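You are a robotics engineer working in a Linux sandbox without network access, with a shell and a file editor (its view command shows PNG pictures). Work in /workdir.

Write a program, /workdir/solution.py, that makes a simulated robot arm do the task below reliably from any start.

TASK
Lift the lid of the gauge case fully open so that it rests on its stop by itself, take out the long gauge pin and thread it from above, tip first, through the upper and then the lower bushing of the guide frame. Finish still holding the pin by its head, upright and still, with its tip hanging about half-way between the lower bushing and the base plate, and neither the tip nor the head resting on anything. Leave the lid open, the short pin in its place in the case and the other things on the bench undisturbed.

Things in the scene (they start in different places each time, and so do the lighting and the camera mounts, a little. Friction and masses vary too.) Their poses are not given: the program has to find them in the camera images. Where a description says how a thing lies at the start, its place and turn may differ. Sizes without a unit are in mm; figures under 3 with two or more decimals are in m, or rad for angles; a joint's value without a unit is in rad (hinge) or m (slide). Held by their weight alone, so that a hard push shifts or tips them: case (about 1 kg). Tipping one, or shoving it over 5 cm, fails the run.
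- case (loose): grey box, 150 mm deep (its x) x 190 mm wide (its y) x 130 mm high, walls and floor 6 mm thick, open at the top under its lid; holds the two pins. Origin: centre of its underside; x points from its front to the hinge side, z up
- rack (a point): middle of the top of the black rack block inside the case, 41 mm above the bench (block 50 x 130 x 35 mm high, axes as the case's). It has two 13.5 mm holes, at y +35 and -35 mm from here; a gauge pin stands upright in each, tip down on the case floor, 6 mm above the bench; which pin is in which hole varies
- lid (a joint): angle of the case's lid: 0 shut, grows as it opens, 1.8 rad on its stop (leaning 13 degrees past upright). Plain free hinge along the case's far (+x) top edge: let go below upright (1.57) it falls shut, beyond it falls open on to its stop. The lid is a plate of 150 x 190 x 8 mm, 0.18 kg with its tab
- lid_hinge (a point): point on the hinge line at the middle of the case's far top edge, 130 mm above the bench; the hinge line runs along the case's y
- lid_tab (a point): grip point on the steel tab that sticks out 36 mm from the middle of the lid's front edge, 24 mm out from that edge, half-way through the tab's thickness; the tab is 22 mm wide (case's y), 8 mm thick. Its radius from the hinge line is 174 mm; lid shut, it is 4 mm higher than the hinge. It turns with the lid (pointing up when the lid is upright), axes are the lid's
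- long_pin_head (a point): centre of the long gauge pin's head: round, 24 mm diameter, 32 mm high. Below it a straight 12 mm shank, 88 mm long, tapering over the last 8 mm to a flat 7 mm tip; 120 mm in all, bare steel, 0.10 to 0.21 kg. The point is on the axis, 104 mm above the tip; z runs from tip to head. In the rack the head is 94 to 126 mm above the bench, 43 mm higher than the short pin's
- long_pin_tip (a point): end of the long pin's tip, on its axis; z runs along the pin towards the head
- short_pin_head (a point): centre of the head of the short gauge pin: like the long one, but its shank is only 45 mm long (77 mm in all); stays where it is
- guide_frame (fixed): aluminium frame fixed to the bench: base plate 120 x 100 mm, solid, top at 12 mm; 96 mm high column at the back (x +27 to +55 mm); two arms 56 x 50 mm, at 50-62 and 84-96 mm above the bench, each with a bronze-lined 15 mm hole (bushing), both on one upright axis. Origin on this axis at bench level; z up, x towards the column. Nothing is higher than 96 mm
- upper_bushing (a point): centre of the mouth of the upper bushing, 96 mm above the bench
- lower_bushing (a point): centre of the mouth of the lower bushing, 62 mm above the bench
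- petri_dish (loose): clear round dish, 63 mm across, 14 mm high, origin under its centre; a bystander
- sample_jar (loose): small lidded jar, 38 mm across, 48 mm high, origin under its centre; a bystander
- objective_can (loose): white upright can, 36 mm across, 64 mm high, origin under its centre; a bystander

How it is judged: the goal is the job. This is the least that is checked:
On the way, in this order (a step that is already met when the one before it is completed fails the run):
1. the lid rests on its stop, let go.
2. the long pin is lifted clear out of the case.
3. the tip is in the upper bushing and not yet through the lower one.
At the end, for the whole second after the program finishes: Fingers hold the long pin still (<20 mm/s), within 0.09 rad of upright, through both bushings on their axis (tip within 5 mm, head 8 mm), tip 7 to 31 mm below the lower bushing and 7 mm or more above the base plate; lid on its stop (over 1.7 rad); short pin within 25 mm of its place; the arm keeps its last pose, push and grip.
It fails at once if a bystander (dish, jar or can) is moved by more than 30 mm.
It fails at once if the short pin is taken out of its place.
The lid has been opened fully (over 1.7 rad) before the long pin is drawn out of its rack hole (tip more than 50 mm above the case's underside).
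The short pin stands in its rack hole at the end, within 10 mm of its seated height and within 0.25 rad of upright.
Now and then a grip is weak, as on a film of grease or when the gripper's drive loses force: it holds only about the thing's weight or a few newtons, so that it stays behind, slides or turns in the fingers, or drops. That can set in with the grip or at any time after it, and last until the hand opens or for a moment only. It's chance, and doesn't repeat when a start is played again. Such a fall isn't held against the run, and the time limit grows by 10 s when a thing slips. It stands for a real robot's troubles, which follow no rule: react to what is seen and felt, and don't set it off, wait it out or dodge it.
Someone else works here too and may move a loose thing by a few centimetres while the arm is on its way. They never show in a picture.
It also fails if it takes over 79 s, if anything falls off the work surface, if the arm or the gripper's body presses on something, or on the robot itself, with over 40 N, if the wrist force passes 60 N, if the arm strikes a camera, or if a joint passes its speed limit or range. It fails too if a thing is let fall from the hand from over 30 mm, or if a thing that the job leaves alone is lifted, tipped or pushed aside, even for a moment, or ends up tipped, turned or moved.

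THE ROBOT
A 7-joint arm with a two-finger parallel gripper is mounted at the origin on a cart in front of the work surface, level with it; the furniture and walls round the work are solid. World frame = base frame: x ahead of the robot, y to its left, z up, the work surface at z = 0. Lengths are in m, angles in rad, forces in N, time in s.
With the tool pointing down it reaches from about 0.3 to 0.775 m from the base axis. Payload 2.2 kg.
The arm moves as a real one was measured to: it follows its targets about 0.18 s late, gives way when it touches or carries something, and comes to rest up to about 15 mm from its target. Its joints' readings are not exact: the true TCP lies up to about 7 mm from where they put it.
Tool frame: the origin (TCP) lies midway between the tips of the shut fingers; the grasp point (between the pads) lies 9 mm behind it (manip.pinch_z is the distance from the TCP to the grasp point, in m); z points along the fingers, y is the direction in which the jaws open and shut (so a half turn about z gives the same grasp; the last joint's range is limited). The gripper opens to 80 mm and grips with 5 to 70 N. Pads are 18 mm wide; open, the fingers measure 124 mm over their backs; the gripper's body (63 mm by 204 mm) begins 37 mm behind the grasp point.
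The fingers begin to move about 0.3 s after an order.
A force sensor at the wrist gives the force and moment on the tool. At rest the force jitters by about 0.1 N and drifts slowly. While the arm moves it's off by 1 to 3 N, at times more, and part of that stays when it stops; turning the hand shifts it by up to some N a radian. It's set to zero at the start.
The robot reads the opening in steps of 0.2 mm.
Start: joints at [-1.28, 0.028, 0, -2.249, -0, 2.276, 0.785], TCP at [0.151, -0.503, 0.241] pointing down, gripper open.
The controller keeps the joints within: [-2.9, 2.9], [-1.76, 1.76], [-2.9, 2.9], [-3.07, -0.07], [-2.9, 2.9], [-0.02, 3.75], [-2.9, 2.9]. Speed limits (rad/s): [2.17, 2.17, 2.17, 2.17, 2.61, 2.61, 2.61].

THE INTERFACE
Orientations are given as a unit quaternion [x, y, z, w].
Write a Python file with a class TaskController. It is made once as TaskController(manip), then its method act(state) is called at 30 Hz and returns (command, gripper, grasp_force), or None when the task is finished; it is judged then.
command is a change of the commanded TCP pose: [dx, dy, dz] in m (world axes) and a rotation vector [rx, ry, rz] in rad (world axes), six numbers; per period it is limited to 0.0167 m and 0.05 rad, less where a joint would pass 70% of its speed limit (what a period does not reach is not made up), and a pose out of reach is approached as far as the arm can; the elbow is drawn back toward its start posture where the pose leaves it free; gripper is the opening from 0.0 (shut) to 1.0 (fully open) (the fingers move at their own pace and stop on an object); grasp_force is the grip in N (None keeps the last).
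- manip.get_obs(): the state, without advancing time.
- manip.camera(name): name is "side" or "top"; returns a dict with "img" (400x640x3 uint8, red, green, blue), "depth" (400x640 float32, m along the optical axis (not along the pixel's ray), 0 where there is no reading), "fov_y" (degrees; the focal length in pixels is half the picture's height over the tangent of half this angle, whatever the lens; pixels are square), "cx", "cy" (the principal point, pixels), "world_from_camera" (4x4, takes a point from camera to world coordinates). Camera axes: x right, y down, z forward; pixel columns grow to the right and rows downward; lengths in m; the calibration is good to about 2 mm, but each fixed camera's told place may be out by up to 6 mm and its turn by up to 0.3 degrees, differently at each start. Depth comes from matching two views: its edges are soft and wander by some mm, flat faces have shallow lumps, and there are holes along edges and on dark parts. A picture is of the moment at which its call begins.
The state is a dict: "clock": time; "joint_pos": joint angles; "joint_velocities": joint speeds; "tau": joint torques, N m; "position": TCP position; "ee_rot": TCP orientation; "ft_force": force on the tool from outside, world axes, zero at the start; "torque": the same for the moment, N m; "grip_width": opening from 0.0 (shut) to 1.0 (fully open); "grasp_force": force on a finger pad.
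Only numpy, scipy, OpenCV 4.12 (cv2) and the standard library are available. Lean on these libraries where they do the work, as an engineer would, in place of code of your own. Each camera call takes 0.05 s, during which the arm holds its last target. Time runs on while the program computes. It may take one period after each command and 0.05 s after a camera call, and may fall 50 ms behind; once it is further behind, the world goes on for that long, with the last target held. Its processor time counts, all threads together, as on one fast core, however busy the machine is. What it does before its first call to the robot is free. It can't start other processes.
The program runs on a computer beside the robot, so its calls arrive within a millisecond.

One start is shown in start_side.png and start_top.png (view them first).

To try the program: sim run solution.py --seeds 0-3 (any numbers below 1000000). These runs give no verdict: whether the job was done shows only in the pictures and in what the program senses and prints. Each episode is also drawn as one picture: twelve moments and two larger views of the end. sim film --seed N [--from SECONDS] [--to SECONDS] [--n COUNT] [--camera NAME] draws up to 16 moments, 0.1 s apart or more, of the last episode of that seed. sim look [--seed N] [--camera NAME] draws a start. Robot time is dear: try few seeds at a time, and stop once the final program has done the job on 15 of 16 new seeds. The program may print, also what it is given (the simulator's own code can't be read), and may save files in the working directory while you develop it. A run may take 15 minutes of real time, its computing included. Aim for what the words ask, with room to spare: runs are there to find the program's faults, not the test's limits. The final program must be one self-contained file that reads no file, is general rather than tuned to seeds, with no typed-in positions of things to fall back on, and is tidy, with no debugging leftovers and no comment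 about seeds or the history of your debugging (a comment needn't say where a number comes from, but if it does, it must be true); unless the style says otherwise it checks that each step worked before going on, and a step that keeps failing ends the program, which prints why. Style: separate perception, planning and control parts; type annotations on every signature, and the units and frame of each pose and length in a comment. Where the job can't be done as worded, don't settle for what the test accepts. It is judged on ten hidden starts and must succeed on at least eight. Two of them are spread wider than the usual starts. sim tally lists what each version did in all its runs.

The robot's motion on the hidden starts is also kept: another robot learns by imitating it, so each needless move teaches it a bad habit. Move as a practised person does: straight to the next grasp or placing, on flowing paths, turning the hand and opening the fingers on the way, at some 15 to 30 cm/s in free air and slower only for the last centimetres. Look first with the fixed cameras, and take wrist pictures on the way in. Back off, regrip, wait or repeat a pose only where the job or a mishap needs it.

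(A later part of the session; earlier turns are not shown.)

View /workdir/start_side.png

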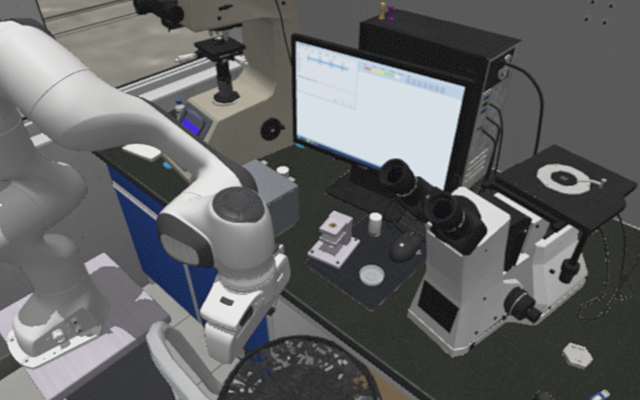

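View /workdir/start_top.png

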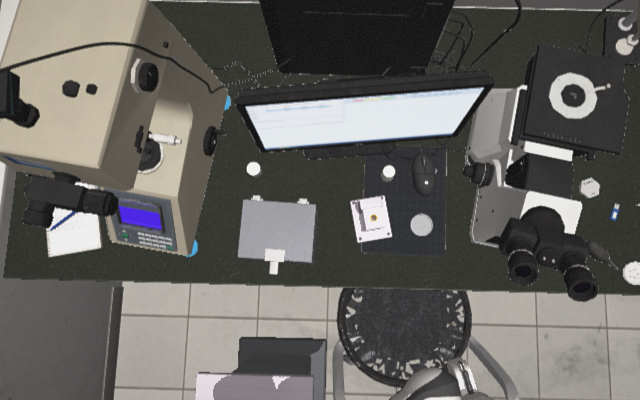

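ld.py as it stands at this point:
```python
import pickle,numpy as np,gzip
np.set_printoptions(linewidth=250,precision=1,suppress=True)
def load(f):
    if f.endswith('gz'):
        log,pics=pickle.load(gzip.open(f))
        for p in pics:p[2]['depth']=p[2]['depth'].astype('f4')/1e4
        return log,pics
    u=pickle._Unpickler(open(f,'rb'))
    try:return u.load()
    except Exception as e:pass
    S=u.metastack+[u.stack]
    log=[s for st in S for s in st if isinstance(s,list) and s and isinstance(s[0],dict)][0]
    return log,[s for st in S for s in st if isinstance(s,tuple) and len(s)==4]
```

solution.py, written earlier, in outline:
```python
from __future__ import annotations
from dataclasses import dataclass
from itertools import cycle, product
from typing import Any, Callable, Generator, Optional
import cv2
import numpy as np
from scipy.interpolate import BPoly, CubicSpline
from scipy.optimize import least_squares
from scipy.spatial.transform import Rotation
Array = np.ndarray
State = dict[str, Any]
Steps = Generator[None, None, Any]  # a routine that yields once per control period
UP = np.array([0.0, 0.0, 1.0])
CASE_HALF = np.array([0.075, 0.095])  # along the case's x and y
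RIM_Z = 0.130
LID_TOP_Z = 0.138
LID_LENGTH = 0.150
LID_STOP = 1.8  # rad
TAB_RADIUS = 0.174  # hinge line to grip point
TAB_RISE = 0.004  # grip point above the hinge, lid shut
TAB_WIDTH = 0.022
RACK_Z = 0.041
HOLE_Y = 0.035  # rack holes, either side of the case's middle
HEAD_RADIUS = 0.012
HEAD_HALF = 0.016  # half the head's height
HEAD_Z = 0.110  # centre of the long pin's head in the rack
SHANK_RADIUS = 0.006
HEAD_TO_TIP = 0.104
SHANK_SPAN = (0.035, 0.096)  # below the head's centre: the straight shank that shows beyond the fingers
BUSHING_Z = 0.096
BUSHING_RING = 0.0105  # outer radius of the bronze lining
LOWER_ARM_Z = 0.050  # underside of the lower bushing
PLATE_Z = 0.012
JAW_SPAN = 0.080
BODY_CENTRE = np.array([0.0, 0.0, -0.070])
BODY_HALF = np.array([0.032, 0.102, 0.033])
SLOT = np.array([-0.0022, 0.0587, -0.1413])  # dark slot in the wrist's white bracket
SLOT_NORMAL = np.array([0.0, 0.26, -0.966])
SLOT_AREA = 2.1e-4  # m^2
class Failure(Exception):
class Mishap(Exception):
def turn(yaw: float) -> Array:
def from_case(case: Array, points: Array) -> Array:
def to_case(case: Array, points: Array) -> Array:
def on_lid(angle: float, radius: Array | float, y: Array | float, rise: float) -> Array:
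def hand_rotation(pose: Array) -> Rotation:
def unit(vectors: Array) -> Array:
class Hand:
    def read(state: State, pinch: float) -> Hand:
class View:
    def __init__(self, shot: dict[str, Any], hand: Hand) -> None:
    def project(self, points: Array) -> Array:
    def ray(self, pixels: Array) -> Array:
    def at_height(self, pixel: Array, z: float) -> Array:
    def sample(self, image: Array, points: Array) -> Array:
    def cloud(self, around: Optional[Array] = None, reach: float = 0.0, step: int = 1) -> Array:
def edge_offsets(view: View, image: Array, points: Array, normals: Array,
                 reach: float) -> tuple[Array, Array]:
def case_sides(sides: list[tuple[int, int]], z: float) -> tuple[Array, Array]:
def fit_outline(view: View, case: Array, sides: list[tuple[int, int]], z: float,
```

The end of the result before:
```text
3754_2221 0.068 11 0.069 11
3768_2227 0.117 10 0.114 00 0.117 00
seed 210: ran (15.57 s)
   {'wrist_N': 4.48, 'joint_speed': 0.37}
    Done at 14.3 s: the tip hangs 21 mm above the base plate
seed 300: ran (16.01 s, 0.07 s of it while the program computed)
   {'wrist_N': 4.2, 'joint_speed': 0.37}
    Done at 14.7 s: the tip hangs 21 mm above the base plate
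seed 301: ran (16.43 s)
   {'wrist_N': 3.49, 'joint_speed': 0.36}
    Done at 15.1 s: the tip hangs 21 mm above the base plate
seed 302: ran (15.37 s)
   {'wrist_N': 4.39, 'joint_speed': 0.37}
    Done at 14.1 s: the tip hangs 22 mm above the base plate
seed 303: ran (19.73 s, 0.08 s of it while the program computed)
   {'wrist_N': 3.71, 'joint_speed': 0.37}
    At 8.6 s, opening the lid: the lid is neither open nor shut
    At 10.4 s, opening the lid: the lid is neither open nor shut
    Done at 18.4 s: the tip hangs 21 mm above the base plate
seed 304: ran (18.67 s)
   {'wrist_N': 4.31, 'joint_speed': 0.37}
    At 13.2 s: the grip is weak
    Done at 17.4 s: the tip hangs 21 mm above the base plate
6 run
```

```bash
cd /workdir && sim film --seed 303 --from 6 --to 11.5 --n 12 | tail -1; cp pics/$(ls -t pics | head -1) c.png; sim run d.py --seeds 303 2>&1 | grep -v -e printed | cut -c1-220
```

View /workdir/c.png

```text
picture: /workdir/pics/part_3_303.png
seed 303: ran (26.95 s, 0.28 s of it while the program computed)
  peaks (forces smoothed over 0.04 s; joint_speed as a share of its limit): {'wrist_N': 3.75, 'joint_speed': 0.26}
    At 8.5 s, opening the lid: the lid is neither open nor shut
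    At 10.3 s, opening the lid: the lid is neither open nor shut
    At 12.2 s, opening the lid: the lid is neither open nor shut
    At 14.1 s, opening the lid: the lid is neither open nor shut
    At 15.9 s, opening the lid: the lid is neither open nor shut
    At 17.8 s, opening the lid: the lid is neither open nor shut
    At 19.7 s, opening the lid: the lid is neither open nor shut
    At 21.6 s, opening the lid: the lid is neither open nor shut
    At 23.4 s, opening the lid: the lid is neither open nor shut
    At 25.3 s, opening the lid: the lid is neither open nor shut
    Stopped: opening the lid failed 10 times
    END tip [-50.9 219.5 467.6] pin [0. 0. 0. 0. 0.] sunk False hid False yaw 0.00 grip 0 w 48.0 z 556.3
    case [533.1  -9.5 172.5] [533.8  -8.7 175.7] bush [ 591.7 -227.7] head [-18.5 -35. ] dshift [ 3.4 -0.8] 3 tilt 0.55
    /workdir/data/r_3918_2087.gz t=25.3
seed 303 drawn, picture: /workdir/pics/film_89_303.png
1 run
```

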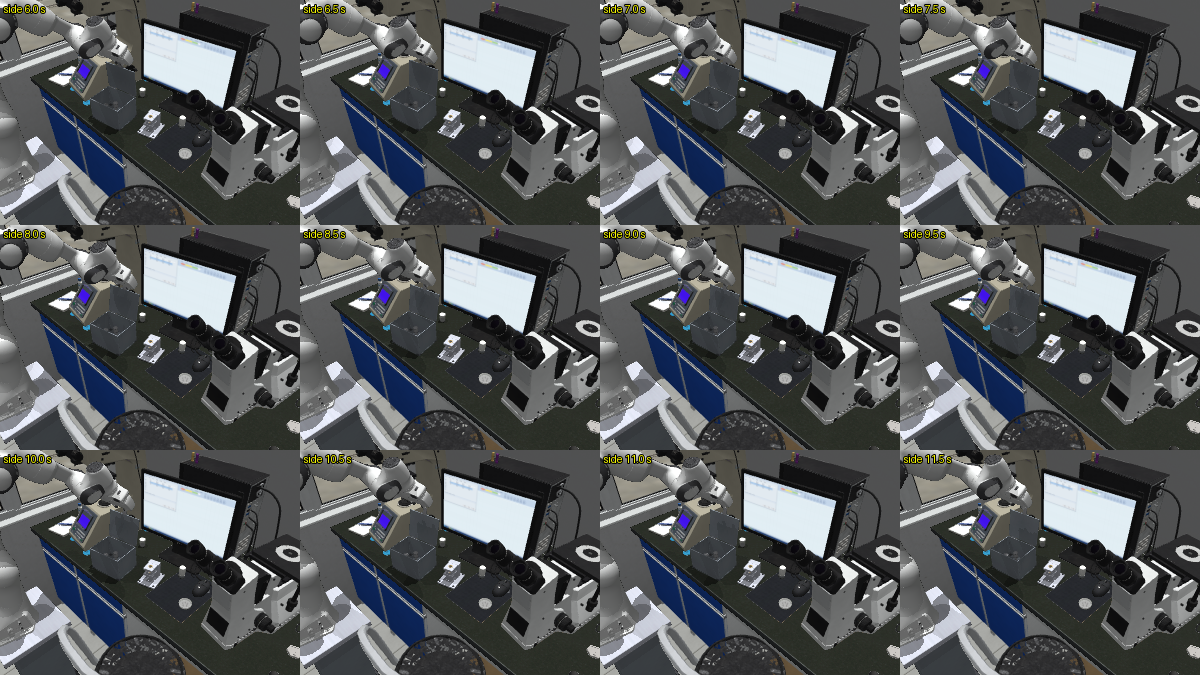

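```bash
cd /workdir && cat > u12.py <<'E'
from ld import *
from solution import *
import glob
from multiprocessing import Pool
def st_(v,case,angle):
    radius, y = np.meshgrid(np.linspace(0.04, 0.14, 11), np.linspace(-0.08, 0.08, 17))
    P=from_case(case,on_lid(angle,radius,y,.004));px=np.rint(v.project(P)).astype(int);d=v.depth[px[...,1],px[...,0]]
    e=d-(P-v.origin)@v.axes[:,2];ok=d>0
    return '%.2f/%.2f/%.2f'%(ok.mean(),(abs(e[ok])<.02).mean(),(e[ok]>.03).mean())
def one(f):
    log,pics=load(f);o=f[7:16]
    S=[p for p in pics if p[0]=='side']
    for n,st,c,i in [S[2],S[4],S[6],S[7]]:
        v=View(c,Hand.read(st,.0088));v.origin=v.origin+i['shift']
        o+=' | %.1f o %s s %s'%(st['clock'],st_(v,i['case'],1.8),st_(v,i['case'],0))
    if '3918' in f:
        cv2.imwrite('a.png',cv2.resize(np.hstack([c['img'][60:260,150:350,::-1],cv2.applyColorMap(((c['depth'][60:260,150:350]-1.2)*500).clip(0,255).astype('u1'),cv2.COLORMAP_TURBO)]),None,fx=4,fy=4,interpolation=0))
    return o
print('\n'.join(Pool(4).map(one,sorted(glob.glob('data/r_*gz')))))
E
python u12.py
```

View /workdir/a.png

```text
3738_2298 | 3.1 o 0.89/0.00/1.00 s 0.96/0.73/0.00 | 5.9 o 0.66/0.00/0.42 s 0.90/0.01/0.93 | 6.8 o 1.00/0.98/0.00 s 0.91/0.01/0.94 | 7.5 o 0.92/0.83/0.00 s 0.93/0.02/0.90
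3744_2206 | 2.9 o 0.86/0.00/1.00 s 0.96/0.75/0.00 | 5.7 o 0.64/0.01/0.42 s 0.91/0.00/1.00 | 6.7 o 0.97/0.96/0.01 s 0.90/0.00/1.00 | 7.3 o 0.87/0.01/0.97 s 0.78/0.00/1.00
3754_2221 | 2.9 o 0.98/0.00/1.00 s 0.91/0.29/0.00 | 5.7 o 0.83/0.00/0.24 s 0.91/0.04/0.89 | 6.7 o 0.98/0.75/0.00 s 0.95/0.05/0.89 | 7.3 o 0.94/0.73/0.00 s 0.91/0.05/0.90
3768_2227 | 3.0 o 0.94/0.00/1.00 s 0.93/0.69/0.00 | 5.9 o 0.79/0.00/0.32 s 0.89/0.00/0.99 | 6.8 o 1.00/1.00/0.00 s 0.87/0.00/0.99 | 7.5 o 0.95/0.83/0.00 s 0.88/0.00/0.98
3769_2226 | 3.3 o 0.94/0.00/1.00 s 0.96/0.67/0.00 | 6.1 o 0.71/0.01/0.40 s 0.96/0.00/0.94 | 7.0 o 0.99/0.98/0.01 s 0.92/0.01/0.93 | 7.7 o 0.96/0.87/0.01 s 0.91/0.01/0.92
3782_2114 | 2.9 o 0.94/0.00/1.00 s 0.88/0.46/0.00 | 5.7 o 0.75/0.00/0.23 s 0.90/0.01/0.95 | 6.7 o 0.99/0.98/0.01 s 0.94/0.01/0.93 | 7.3 o 0.96/0.89/0.01 s 0.91/0.00/0.95
3791_2220 | 3.0 o 0.95/0.00/1.00 s 0.94/0.64/0.00 | 5.8 o 0.70/0.00/0.33 s 0.90/0.00/0.98 | 6.7 o 0.97/0.98/0.01 s 0.87/0.00/0.99 | 7.4 o 0.96/0.89/0.00 s 0.92/0.00/0.99
3793_2178 | 3.1 o 0.97/0.00/1.00 s 0.91/0.64/0.00 | 6.0 o 0.79/0.00/0.31 s 0.87/0.04/0.87 | 6.8 o 0.99/0.98/0.01 s 0.89/0.02/0.86 | 7.5 o 0.93/0.79/0.00 s 0.86/0.01/0.90
3802_2193 | 3.0 o 0.94/0.00/1.00 s 0.95/0.77/0.00 | 5.8 o 0.68/0.00/0.51 s 0.87/0.01/0.96 | 6.7 o 1.00/0.97/0.01 s 0.89/0.00/0.96 | 7.4 o 0.94/0.81/0.00 s 0.88/0.00/0.95
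3818_2401 | 3.0 o 0.91/0.00/1.00 s 0.93/0.50/0.00 | 5.8 o 0.78/0.01/0.22 s 0.89/0.01/0.90 | 6.7 o 0.99/0.99/0.01 s 0.88/0.01/0.94 | 7.4 o 0.98/0.84/0.00 s 0.91/0.02/0.95
3828_2334 | 3.1 o 0.92/0.00/1.00 s 0.94/0.82/0.00 | 6.0 o 0.69/0.01/0.65 s 0.95/0.01/0.99 | 6.9 o 0.94/0.97/0.00 s 0.94/0.01/0.94 | 7.5 o 0.93/0.84/0.00 s 0.91/0.00/0.96
3839_2256 | 3.0 o 0.93/0.00/1.00 s 0.91/0.40/0.00 | 5.8 o 0.77/0.00/0.19 s 0.93/0.00/0.98 | 6.8 o 0.98/0.99/0.00 s 0.92/0.00/0.97 | 7.4 o 0.95/0.92/0.00 s 0.89/0.00/0.98
3844_2270 | 2.5 o 0.86/0.00/1.00 s 0.93/0.66/0.00 | 5.4 o 0.74/0.00/0.30 s 0.91/0.02/0.88 | 6.3 o 0.99/0.76/0.01 s 0.92/0.03/0.87 | 7.0 o 0.96/0.75/0.00 s 0.91/0.02/0.88
3847_2062 | 3.0 o 0.88/0.00/1.00 s 0.92/0.62/0.00 | 5.8 o 0.73/0.01/0.29 s 0.89/0.00/0.99 | 6.7 o 1.00/1.00/0.00 s 0.86/0.00/0.99 | 7.4 o 0.97/0.87/0.00 s 0.90/0.00/0.99
3862_2171 | 2.9 o 0.84/0.00/1.00 s 0.94/0.73/0.00 | 5.7 o 0.67/0.01/0.43 s 0.89/0.01/0.93 | 6.6 o 0.98/0.95/0.00 s 0.90/0.01/0.96 | 7.3 o 0.91/0.82/0.00 s 0.89/0.00/0.94
3865_2257 | 3.0 o 0.96/0.00/1.00 s 0.92/0.56/0.00 | 5.8 o 0.78/0.01/0.37 s 0.90/0.02/0.90 | 6.7 o 0.94/0.61/0.00 s 0.91/0.04/0.92 | 7.4 o 0.93/0.60/0.01 s 0.88/0.01/0.91
3871_2365 | 3.1 o 0.84/0.00/1.00 s 0.93/0.63/0.00 | 6.0 o 0.79/0.01/0.32 s 0.91/0.00/0.94 | 6.9 o 1.00/0.88/0.00 s 0.93/0.01/0.91 | 7.5 o 0.95/0.72/0.00 s 0.89/0.00/0.93
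3890_2237 | 3.6 o 0.97/0.00/1.00 s 0.96/0.65/0.00 | 6.2 o 0.75/0.00/0.61 s 0.86/0.05/0.88 | 7.2 o 0.99/0.84/0.01 s 0.88/0.04/0.90 | 7.9 o 0.95/0.62/0.01 s 0.88/0.05/0.88
3890_2264 | 2.8 o 0.89/0.00/1.00 s 0.91/0.34/0.00 | 5.6 o 0.82/0.01/0.18 s 0.90/0.01/0.93 | 6.5 o 1.00/0.99/0.00 s 0.91/0.01/0.96 | 7.2 o 0.98/0.91/0.00 s 0.93/0.00/0.94
3913_2207 | 3.0 o 0.87/0.00/1.00 s 0.96/0.69/0.00 | 5.8 o 0.66/0.00/0.38 s 0.88/0.02/0.90 | 6.8 o 0.98/0.87/0.02 s 0.90/0.01/0.91 | 7.4 o 0.95/0.86/0.00 s 0.84/0.01/0.92
3918_2087 | 2.9 o 0.98/0.00/1.00 s 0.88/0.13/0.00 | 5.7 o 0.83/0.01/0.19 s 0.94/0.15/0.80 | 6.7 o 0.98/0.09/0.00 s 0.91/0.14/0.81 | 6.8 o 0.99/0.06/0.00 s 0.87/0.14/0.80
3919_2215 | 2.8 o 0.90/0.00/1.00 s 0.93/0.66/0.00 | 5.7 o 0.71/0.00/0.28 s 0.90/0.00/0.91 | 6.5 o 0.99/0.88/0.01 s 0.91/0.02/0.90 | 7.2 o 0.93/0.73/0.00 s 0.91/0.02/0.92
4000_2098 | 3.0 o 0.85/0.00/1.00 s 0.91/0.64/0.00 | 6.2 o 0.78/0.00/0.82 s 1.00/1.00/0.00 | 7.2 o 0.88/0.00/1.00 s 0.90/0.82/0.00 | 7.6 o 0.83/0.00/1.00 s 0.95/0.62/0.00
4014_2176 | 2.8 o 0.82/0.00/1.00 s 0.94/0.53/0.00 | 5.7 o 0.80/0.01/0.26 s 0.89/0.00/0.98 | 6.6 o 1.00/0.99/0.00 s 0.85/0.00/0.97 | 7.3 o 0.93/0.88/0.00 s 0.90/0.00/0.99
4019_2286 | 3.2 o 0.89/0.00/1.00 s 0.94/0.78/0.00 | 6.0 o 0.74/0.01/0.46 s 0.91/0.00/1.00 | 6.9 o 0.96/0.97/0.02 s 0.94/0.00/1.00 | 7.6 o 0.95/0.85/0.01 s 0.91/0.00/1.00
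4027_2162 | 3.5 o 0.96/0.00/1.00 s 0.93/0.50/0.00 | 6.1 o 0.75/0.01/0.31 s 0.94/0.00/0.98 | 7.0 o 0.99/0.99/0.00 s 0.93/0.00/0.95 | 7.8 o 0.95/0.82/0.00 s 0.95/0.00/0.97
4029_2055 | 3.3 o 0.81/0.00/1.00 s 0.94/0.75/0.00 | 6.0 o 0.65/0.01/0.44 s 0.85/0.00/0.99 | 6.9 o 0.99/0.90/0.01 s 0.90/0.00/0.99 | 7.7 o 0.95/0.85/0.00 s 0.86/0.00/0.98
4031_2319 | 3.0 o 0.95/0.00/1.00 s 0.94/0.72/0.00 | 5.8 o 0.76/0.01/0.50 s 0.93/0.01/0.95 | 6.7 o 1.00/0.99/0.00 s 0.94/0.00/0.97 | 7.4 o 0.94/0.93/0.00 s 0.91/0.01/0.95
4040_2073 | 2.7 o 0.90/0.00/1.00 s 0.94/0.39/0.00 | 5.6 o 0.77/0.00/0.17 s 0.92/0.00/0.98 | 6.5 o 0.99/0.73/0.00 s 0.90/0.00/0.99 | 7.1 o 0.94/0.78/0.00 s 0.90/0.00/0.99
4042_2242 | 3.3 o 0.92/0.00/1.00 s 0.94/0.38/0.00 | 5.9 o 0.72/0.02/0.20 s 0.90/0.00/1.00 | 6.8 o 0.98/0.99/0.01 s 0.91/0.00/1.00 | 7.6 o 0.91/0.85/0.01 s 0.91/0.00/1.00
4049_2180 | 3.0 o 0.87/0.00/1.00 s 0.94/0.78/0.00 | 5.8 o 0.68/0.00/0.43 s 0.89/0.00/1.00 | 6.8 o 0.97/0.99/0.00 s 0.94/0.00/1.00 | 7.4 o 0.91/0.83/0.00 s 0.90/0.00/1.00
4053_2254 | 2.9 o 0.86/0.00/1.00 s 0.96/0.63/0.00 | 5.7 o 0.81/0.00/0.38 s 0.91/0.00/0.98 | 6.7 o 0.99/0.98/0.00 s 0.91/0.00/0.98 | 7.3 o 0.95/0.88/0.00 s 0.95/0.00/0.97
4092_2305 | 2.9 o 0.83/0.19/0.61 s 0.89/0.08/0.00 | 5.7 o 0.89/0.10/0.07 s 0.92/0.09/0.83 | 6.6 o 0.97/0.02/0.00 s 0.91/0.08/0.86 | 6.7 o 1.00/0.03/0.00 s 0.91/0.08/0.84
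4094_2112 | 3.0 o 0.93/0.00/1.00 s 0.91/0.71/0.00 | 5.9 o 0.74/0.00/0.46 s 0.90/0.00/0.93 | 6.8 o 0.97/0.81/0.04 s 0.88/0.01/0.94 | 7.5 o 0.92/0.78/0.01 s 0.90/0.01/0.93
```

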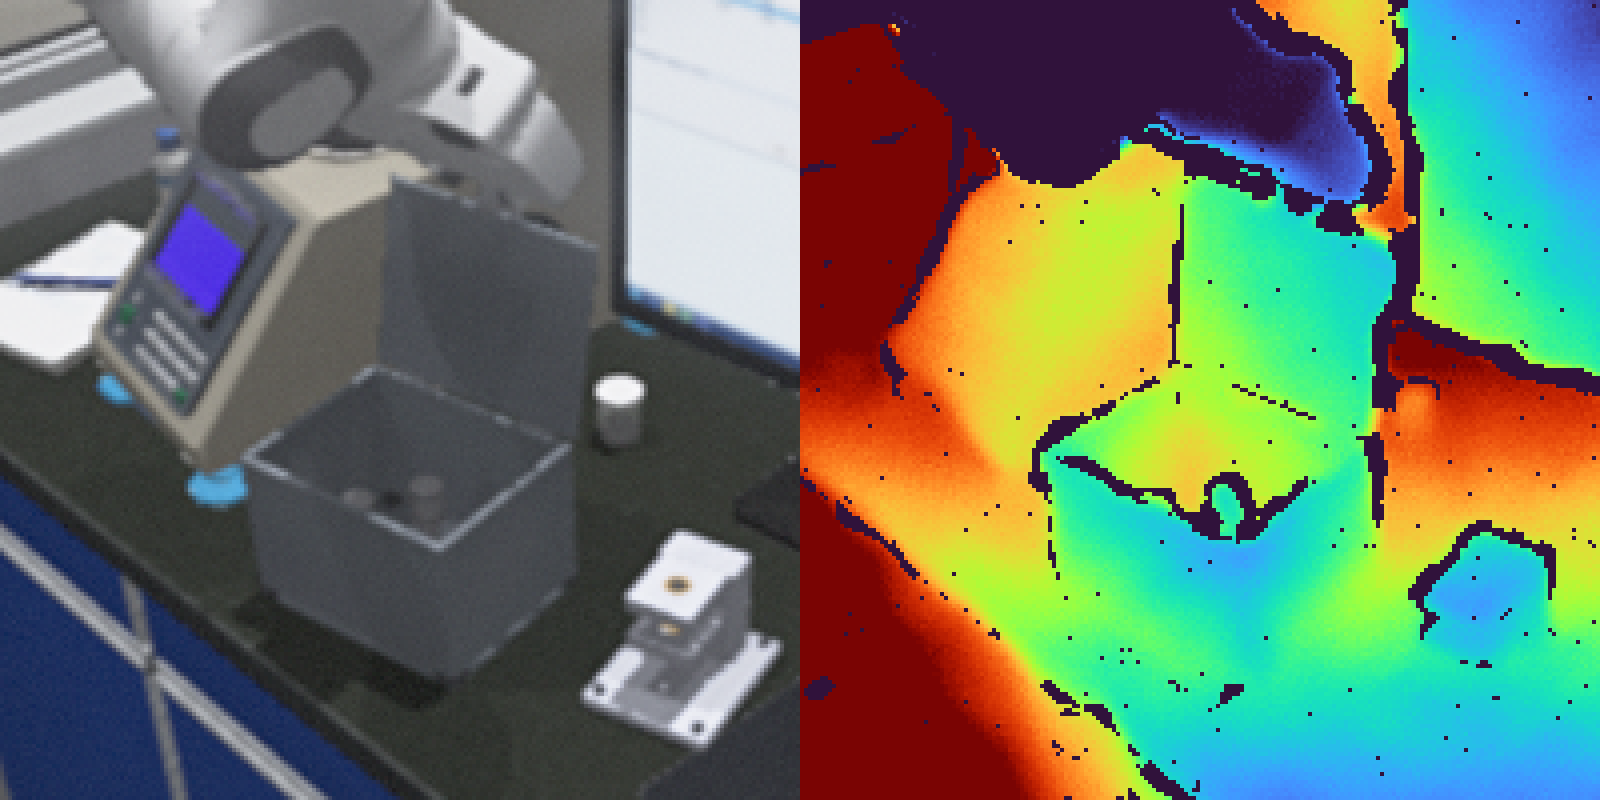

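```bash
cd /workdir && cat > u13.py <<'E'
from ld import *
from solution import *
import glob
from multiprocessing import Pool
def err(v,P):
    px=np.rint(v.project(P)).astype(int);d=v.depth[px[...,1],px[...,0]]
    return (d-(P-v.origin)@v.axes[:,2])[d>0]*1e3
def one(f):
    log,pics=load(f);o=f[7:16];b=pics[-1][3]['bushing'];c0=pics[1][3]['case'] if '3744' not in f else pics[2][3]['case']
    S=[p for p in pics if p[0]=='side']
    x,y=np.meshgrid(np.arange(.45,.72,.01),np.arange(-.35,.12,.01));B=np.stack([x,y,0*x],-1)
    a=np.arange(0,6.28,.2);R=b+.017*np.stack([np.cos(a),np.sin(a),0*a],-1)
    radius, y = np.meshgrid(np.linspace(0.04, 0.11, 8), np.linspace(-0.07, 0.07, 15))
    def mode(e):
        e=e[abs(e)<70];g=np.arange(-60,60.);return g[np.exp(-((e[:,None]-g)/6)**2).sum(0).argmax()]
    v=View(pics[0][2],None);o+=' top bench %4.0f ring %4.0f lid %4.0f'%(mode(err(v,B)),np.median(err(v,R)),np.median(err(v,from_case(c0,on_lid(0,radius,y,.008)))))
    for n,st,c,i in [S[6]]:
        v=View(c,None);raw=mode(err(v,B));v.origin=v.origin+pics[-1][3]['shift']
        W=from_case(i['case'],np.stack([0*y-.075,y,radius-.01],-1))
        o+=' | side raw bench %4.0f bench %4.0f ring %4.0f wall %4.0f lid %4.0f'%(raw,mode(err(v,B)),np.median(err(v,R)),np.median(err(v,W)),np.median(err(v,from_case(i['case'],on_lid(1.8,radius,y,0)))))
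    return o+' shift %s'%(pics[-1][3]['shift']*1e3)
print('\n'.join(Pool(4).map(one,sorted(glob.glob('data/r_*gz')))))
E
python u13.py
```

```text
3738_2298 top bench    4 ring   11 lid    4 | side raw bench    0 bench    0 ring   -1 wall  -10 lid    5 shift [ 0.3 -0.7  0. ]
3744_2206 top bench  -11 ring   -7 lid  -10 | side raw bench   11 bench   12 ring   19 wall   19 lid   15 shift [4.8 6.4 0. ]
3754_2221 top bench    6 ring   11 lid    6 | side raw bench  -12 bench  -12 ring   -7 wall  -12 lid  -12 shift [ -5.7 -19.9   0. ]
3768_2227 top bench    7 ring   12 lid    6 | side raw bench    1 bench    1 ring    9 wall   -2 lid   -0 shift [-6.1 -1.8  0. ]
3769_2226 top bench   -3 ring    2 lid   -3 | side raw bench    3 bench    3 ring   10 wall   -2 lid    6 shift [13.5 -1.3  0. ]
3782_2114 top bench    0 ring    6 lid    1 | side raw bench   -5 bench   -5 ring    2 wall   -4 lid   -2 shift [-0.9  6.8  0. ]
3791_2220 top bench   -9 ring   -5 lid   -8 | side raw bench    4 bench    4 ring   10 wall    7 lid    7 shift [2.  7.4 0. ]
3793_2178 top bench    1 ring    8 lid    3 | side raw bench   -5 bench   -4 ring    1 wall    4 lid   -1 shift [-1.2 -3.1  0. ]
3802_2193 top bench    8 ring   11 lid    7 | side raw bench   -5 bench   -5 ring   -2 wall   -8 lid   -4 shift [-14.9  -7.2   0. ]
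3818_2401 top bench   -1 ring    3 lid   -1 | side raw bench   -5 bench   -4 ring   -1 wall   -0 lid   -6 shift [-3.7  4.3  0. ]
3828_2334 top bench    1 ring    6 lid    0 | side raw bench    5 bench    5 ring    3 wall   10 lid    1 shift [4.3 4.  0. ]
3839_2256 top bench    0 ring    4 lid   -1 | side raw bench    0 bench    0 ring    3 wall    1 lid   -1 shift [4.1 0.2 0. ]
3844_2270 top bench    4 ring    9 lid    5 | side raw bench   -9 bench   -9 ring    8 wall   -7 lid  -10 shift [0.9 3.2 0. ]
3847_2062 top bench   10 ring   13 lid   11 | side raw bench   -1 bench   -2 ring    5 wall   11 lid    0 shift [-8.6 -7.4  0. ]
3862_2171 top bench   -2 ring    5 lid   -2 | side raw bench   -6 bench   -7 ring    7 wall   -4 lid   -3 shift [ 4.8 -2.9  0. ]
3865_2257 top bench    1 ring    5 lid   -0 | side raw bench   -8 bench   -8 ring   -5 wall  -10 lid  -13 shift [-8.   2.8  0. ]
3871_2365 top bench    6 ring   10 lid    5 | side raw bench   -8 bench   -9 ring   -3 wall   -3 lid   -8 shift [-7.2 -7.9  0. ]
3890_2237 top bench   -2 ring    4 lid   -2 | side raw bench   -5 bench   -5 ring   -2 wall    1 lid  -10 shift [-0.8 -8.2  0. ]
3890_2264 top bench    5 ring    8 lid    5 | side raw bench    0 bench    1 ring    2 wall    0 lid   -1 shift [-10.2  -7.7   0. ]
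3913_2207 top bench  -11 ring   -3 lid   -8 | side raw bench   -3 bench   -2 ring   -0 wall    4 lid   -4 shift [ 4.7 -1.8  0. ]
3918_2087 top bench    9 ring   17 lid    7 | side raw bench  -20 bench  -20 ring  -24 wall  -25 lid  -20 shift [ 4.5 -5.8  0. ]
3919_2215 top bench    0 ring    5 lid   -2 | side raw bench   -8 bench   -8 ring   -2 wall  -10 lid   -5 shift [ 0.5 -6.   0. ]
4000_2098 top bench   -2 ring    6 lid   -1 | side raw bench    1 bench    1 ring    5 wall   12 lid  271 shift [-0.4  7.4  0. ]
4014_2176 top bench   -1 ring    6 lid   -2 | side raw bench   -2 bench   -2 ring    5 wall    0 lid   -0 shift [-3.1 14.   0. ]
4019_2286 top bench   -7 ring   -5 lid   -6 | side raw bench   10 bench   10 ring   11 wall    8 lid    8 shift [15.5 11.7  0. ]
4027_2162 top bench   -7 ring   -6 lid   -6 | side raw bench    3 bench    2 ring    5 wall    4 lid    3 shift [-4.6 12.8  0. ]
4029_2055 top bench   -4 ring   -2 lid   -4 | side raw bench   -4 bench   -4 ring    8 wall   -0 lid   -3 shift [11.1  0.6  0. ]
4031_2319 top bench   -4 ring   -3 lid   -3 | side raw bench    4 bench    4 ring   13 wall   12 lid    3 shift [7.1 2.3 0. ]
4040_2073 top bench   -7 ring   -2 lid   -5 | side raw bench   -7 bench   -7 ring   -1 wall   -4 lid  -12 shift [ 4.5 -3.4  0. ]
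4042_2242 top bench   -1 ring    6 lid    0 | side raw bench   10 bench   10 ring   15 wall   11 lid    8 shift [-0.8 -1.4  0. ]
4049_2180 top bench   10 ring   12 lid    9 | side raw bench    8 bench    7 ring    8 wall    6 lid    6 shift [-2.9  5.4  0. ]
4053_2254 top bench   -7 ring   -2 lid   -6 | side raw bench    4 bench    4 ring    2 wall    3 lid    0 shift [ 0.  -3.2  0. ]
4092_2305 top bench    4 ring    9 lid    4 | side raw bench  -18 bench  -18 ring  -11 wall  -13 lid  -30 shift [-11.9  -7.    0. ]
4094_2112 top bench   -9 ring   -7 lid   -7 | side raw bench   -5 bench   -5 ring   -5 wall   -7 lid   -8 shift [-2.4 -3.8  0. ]
```

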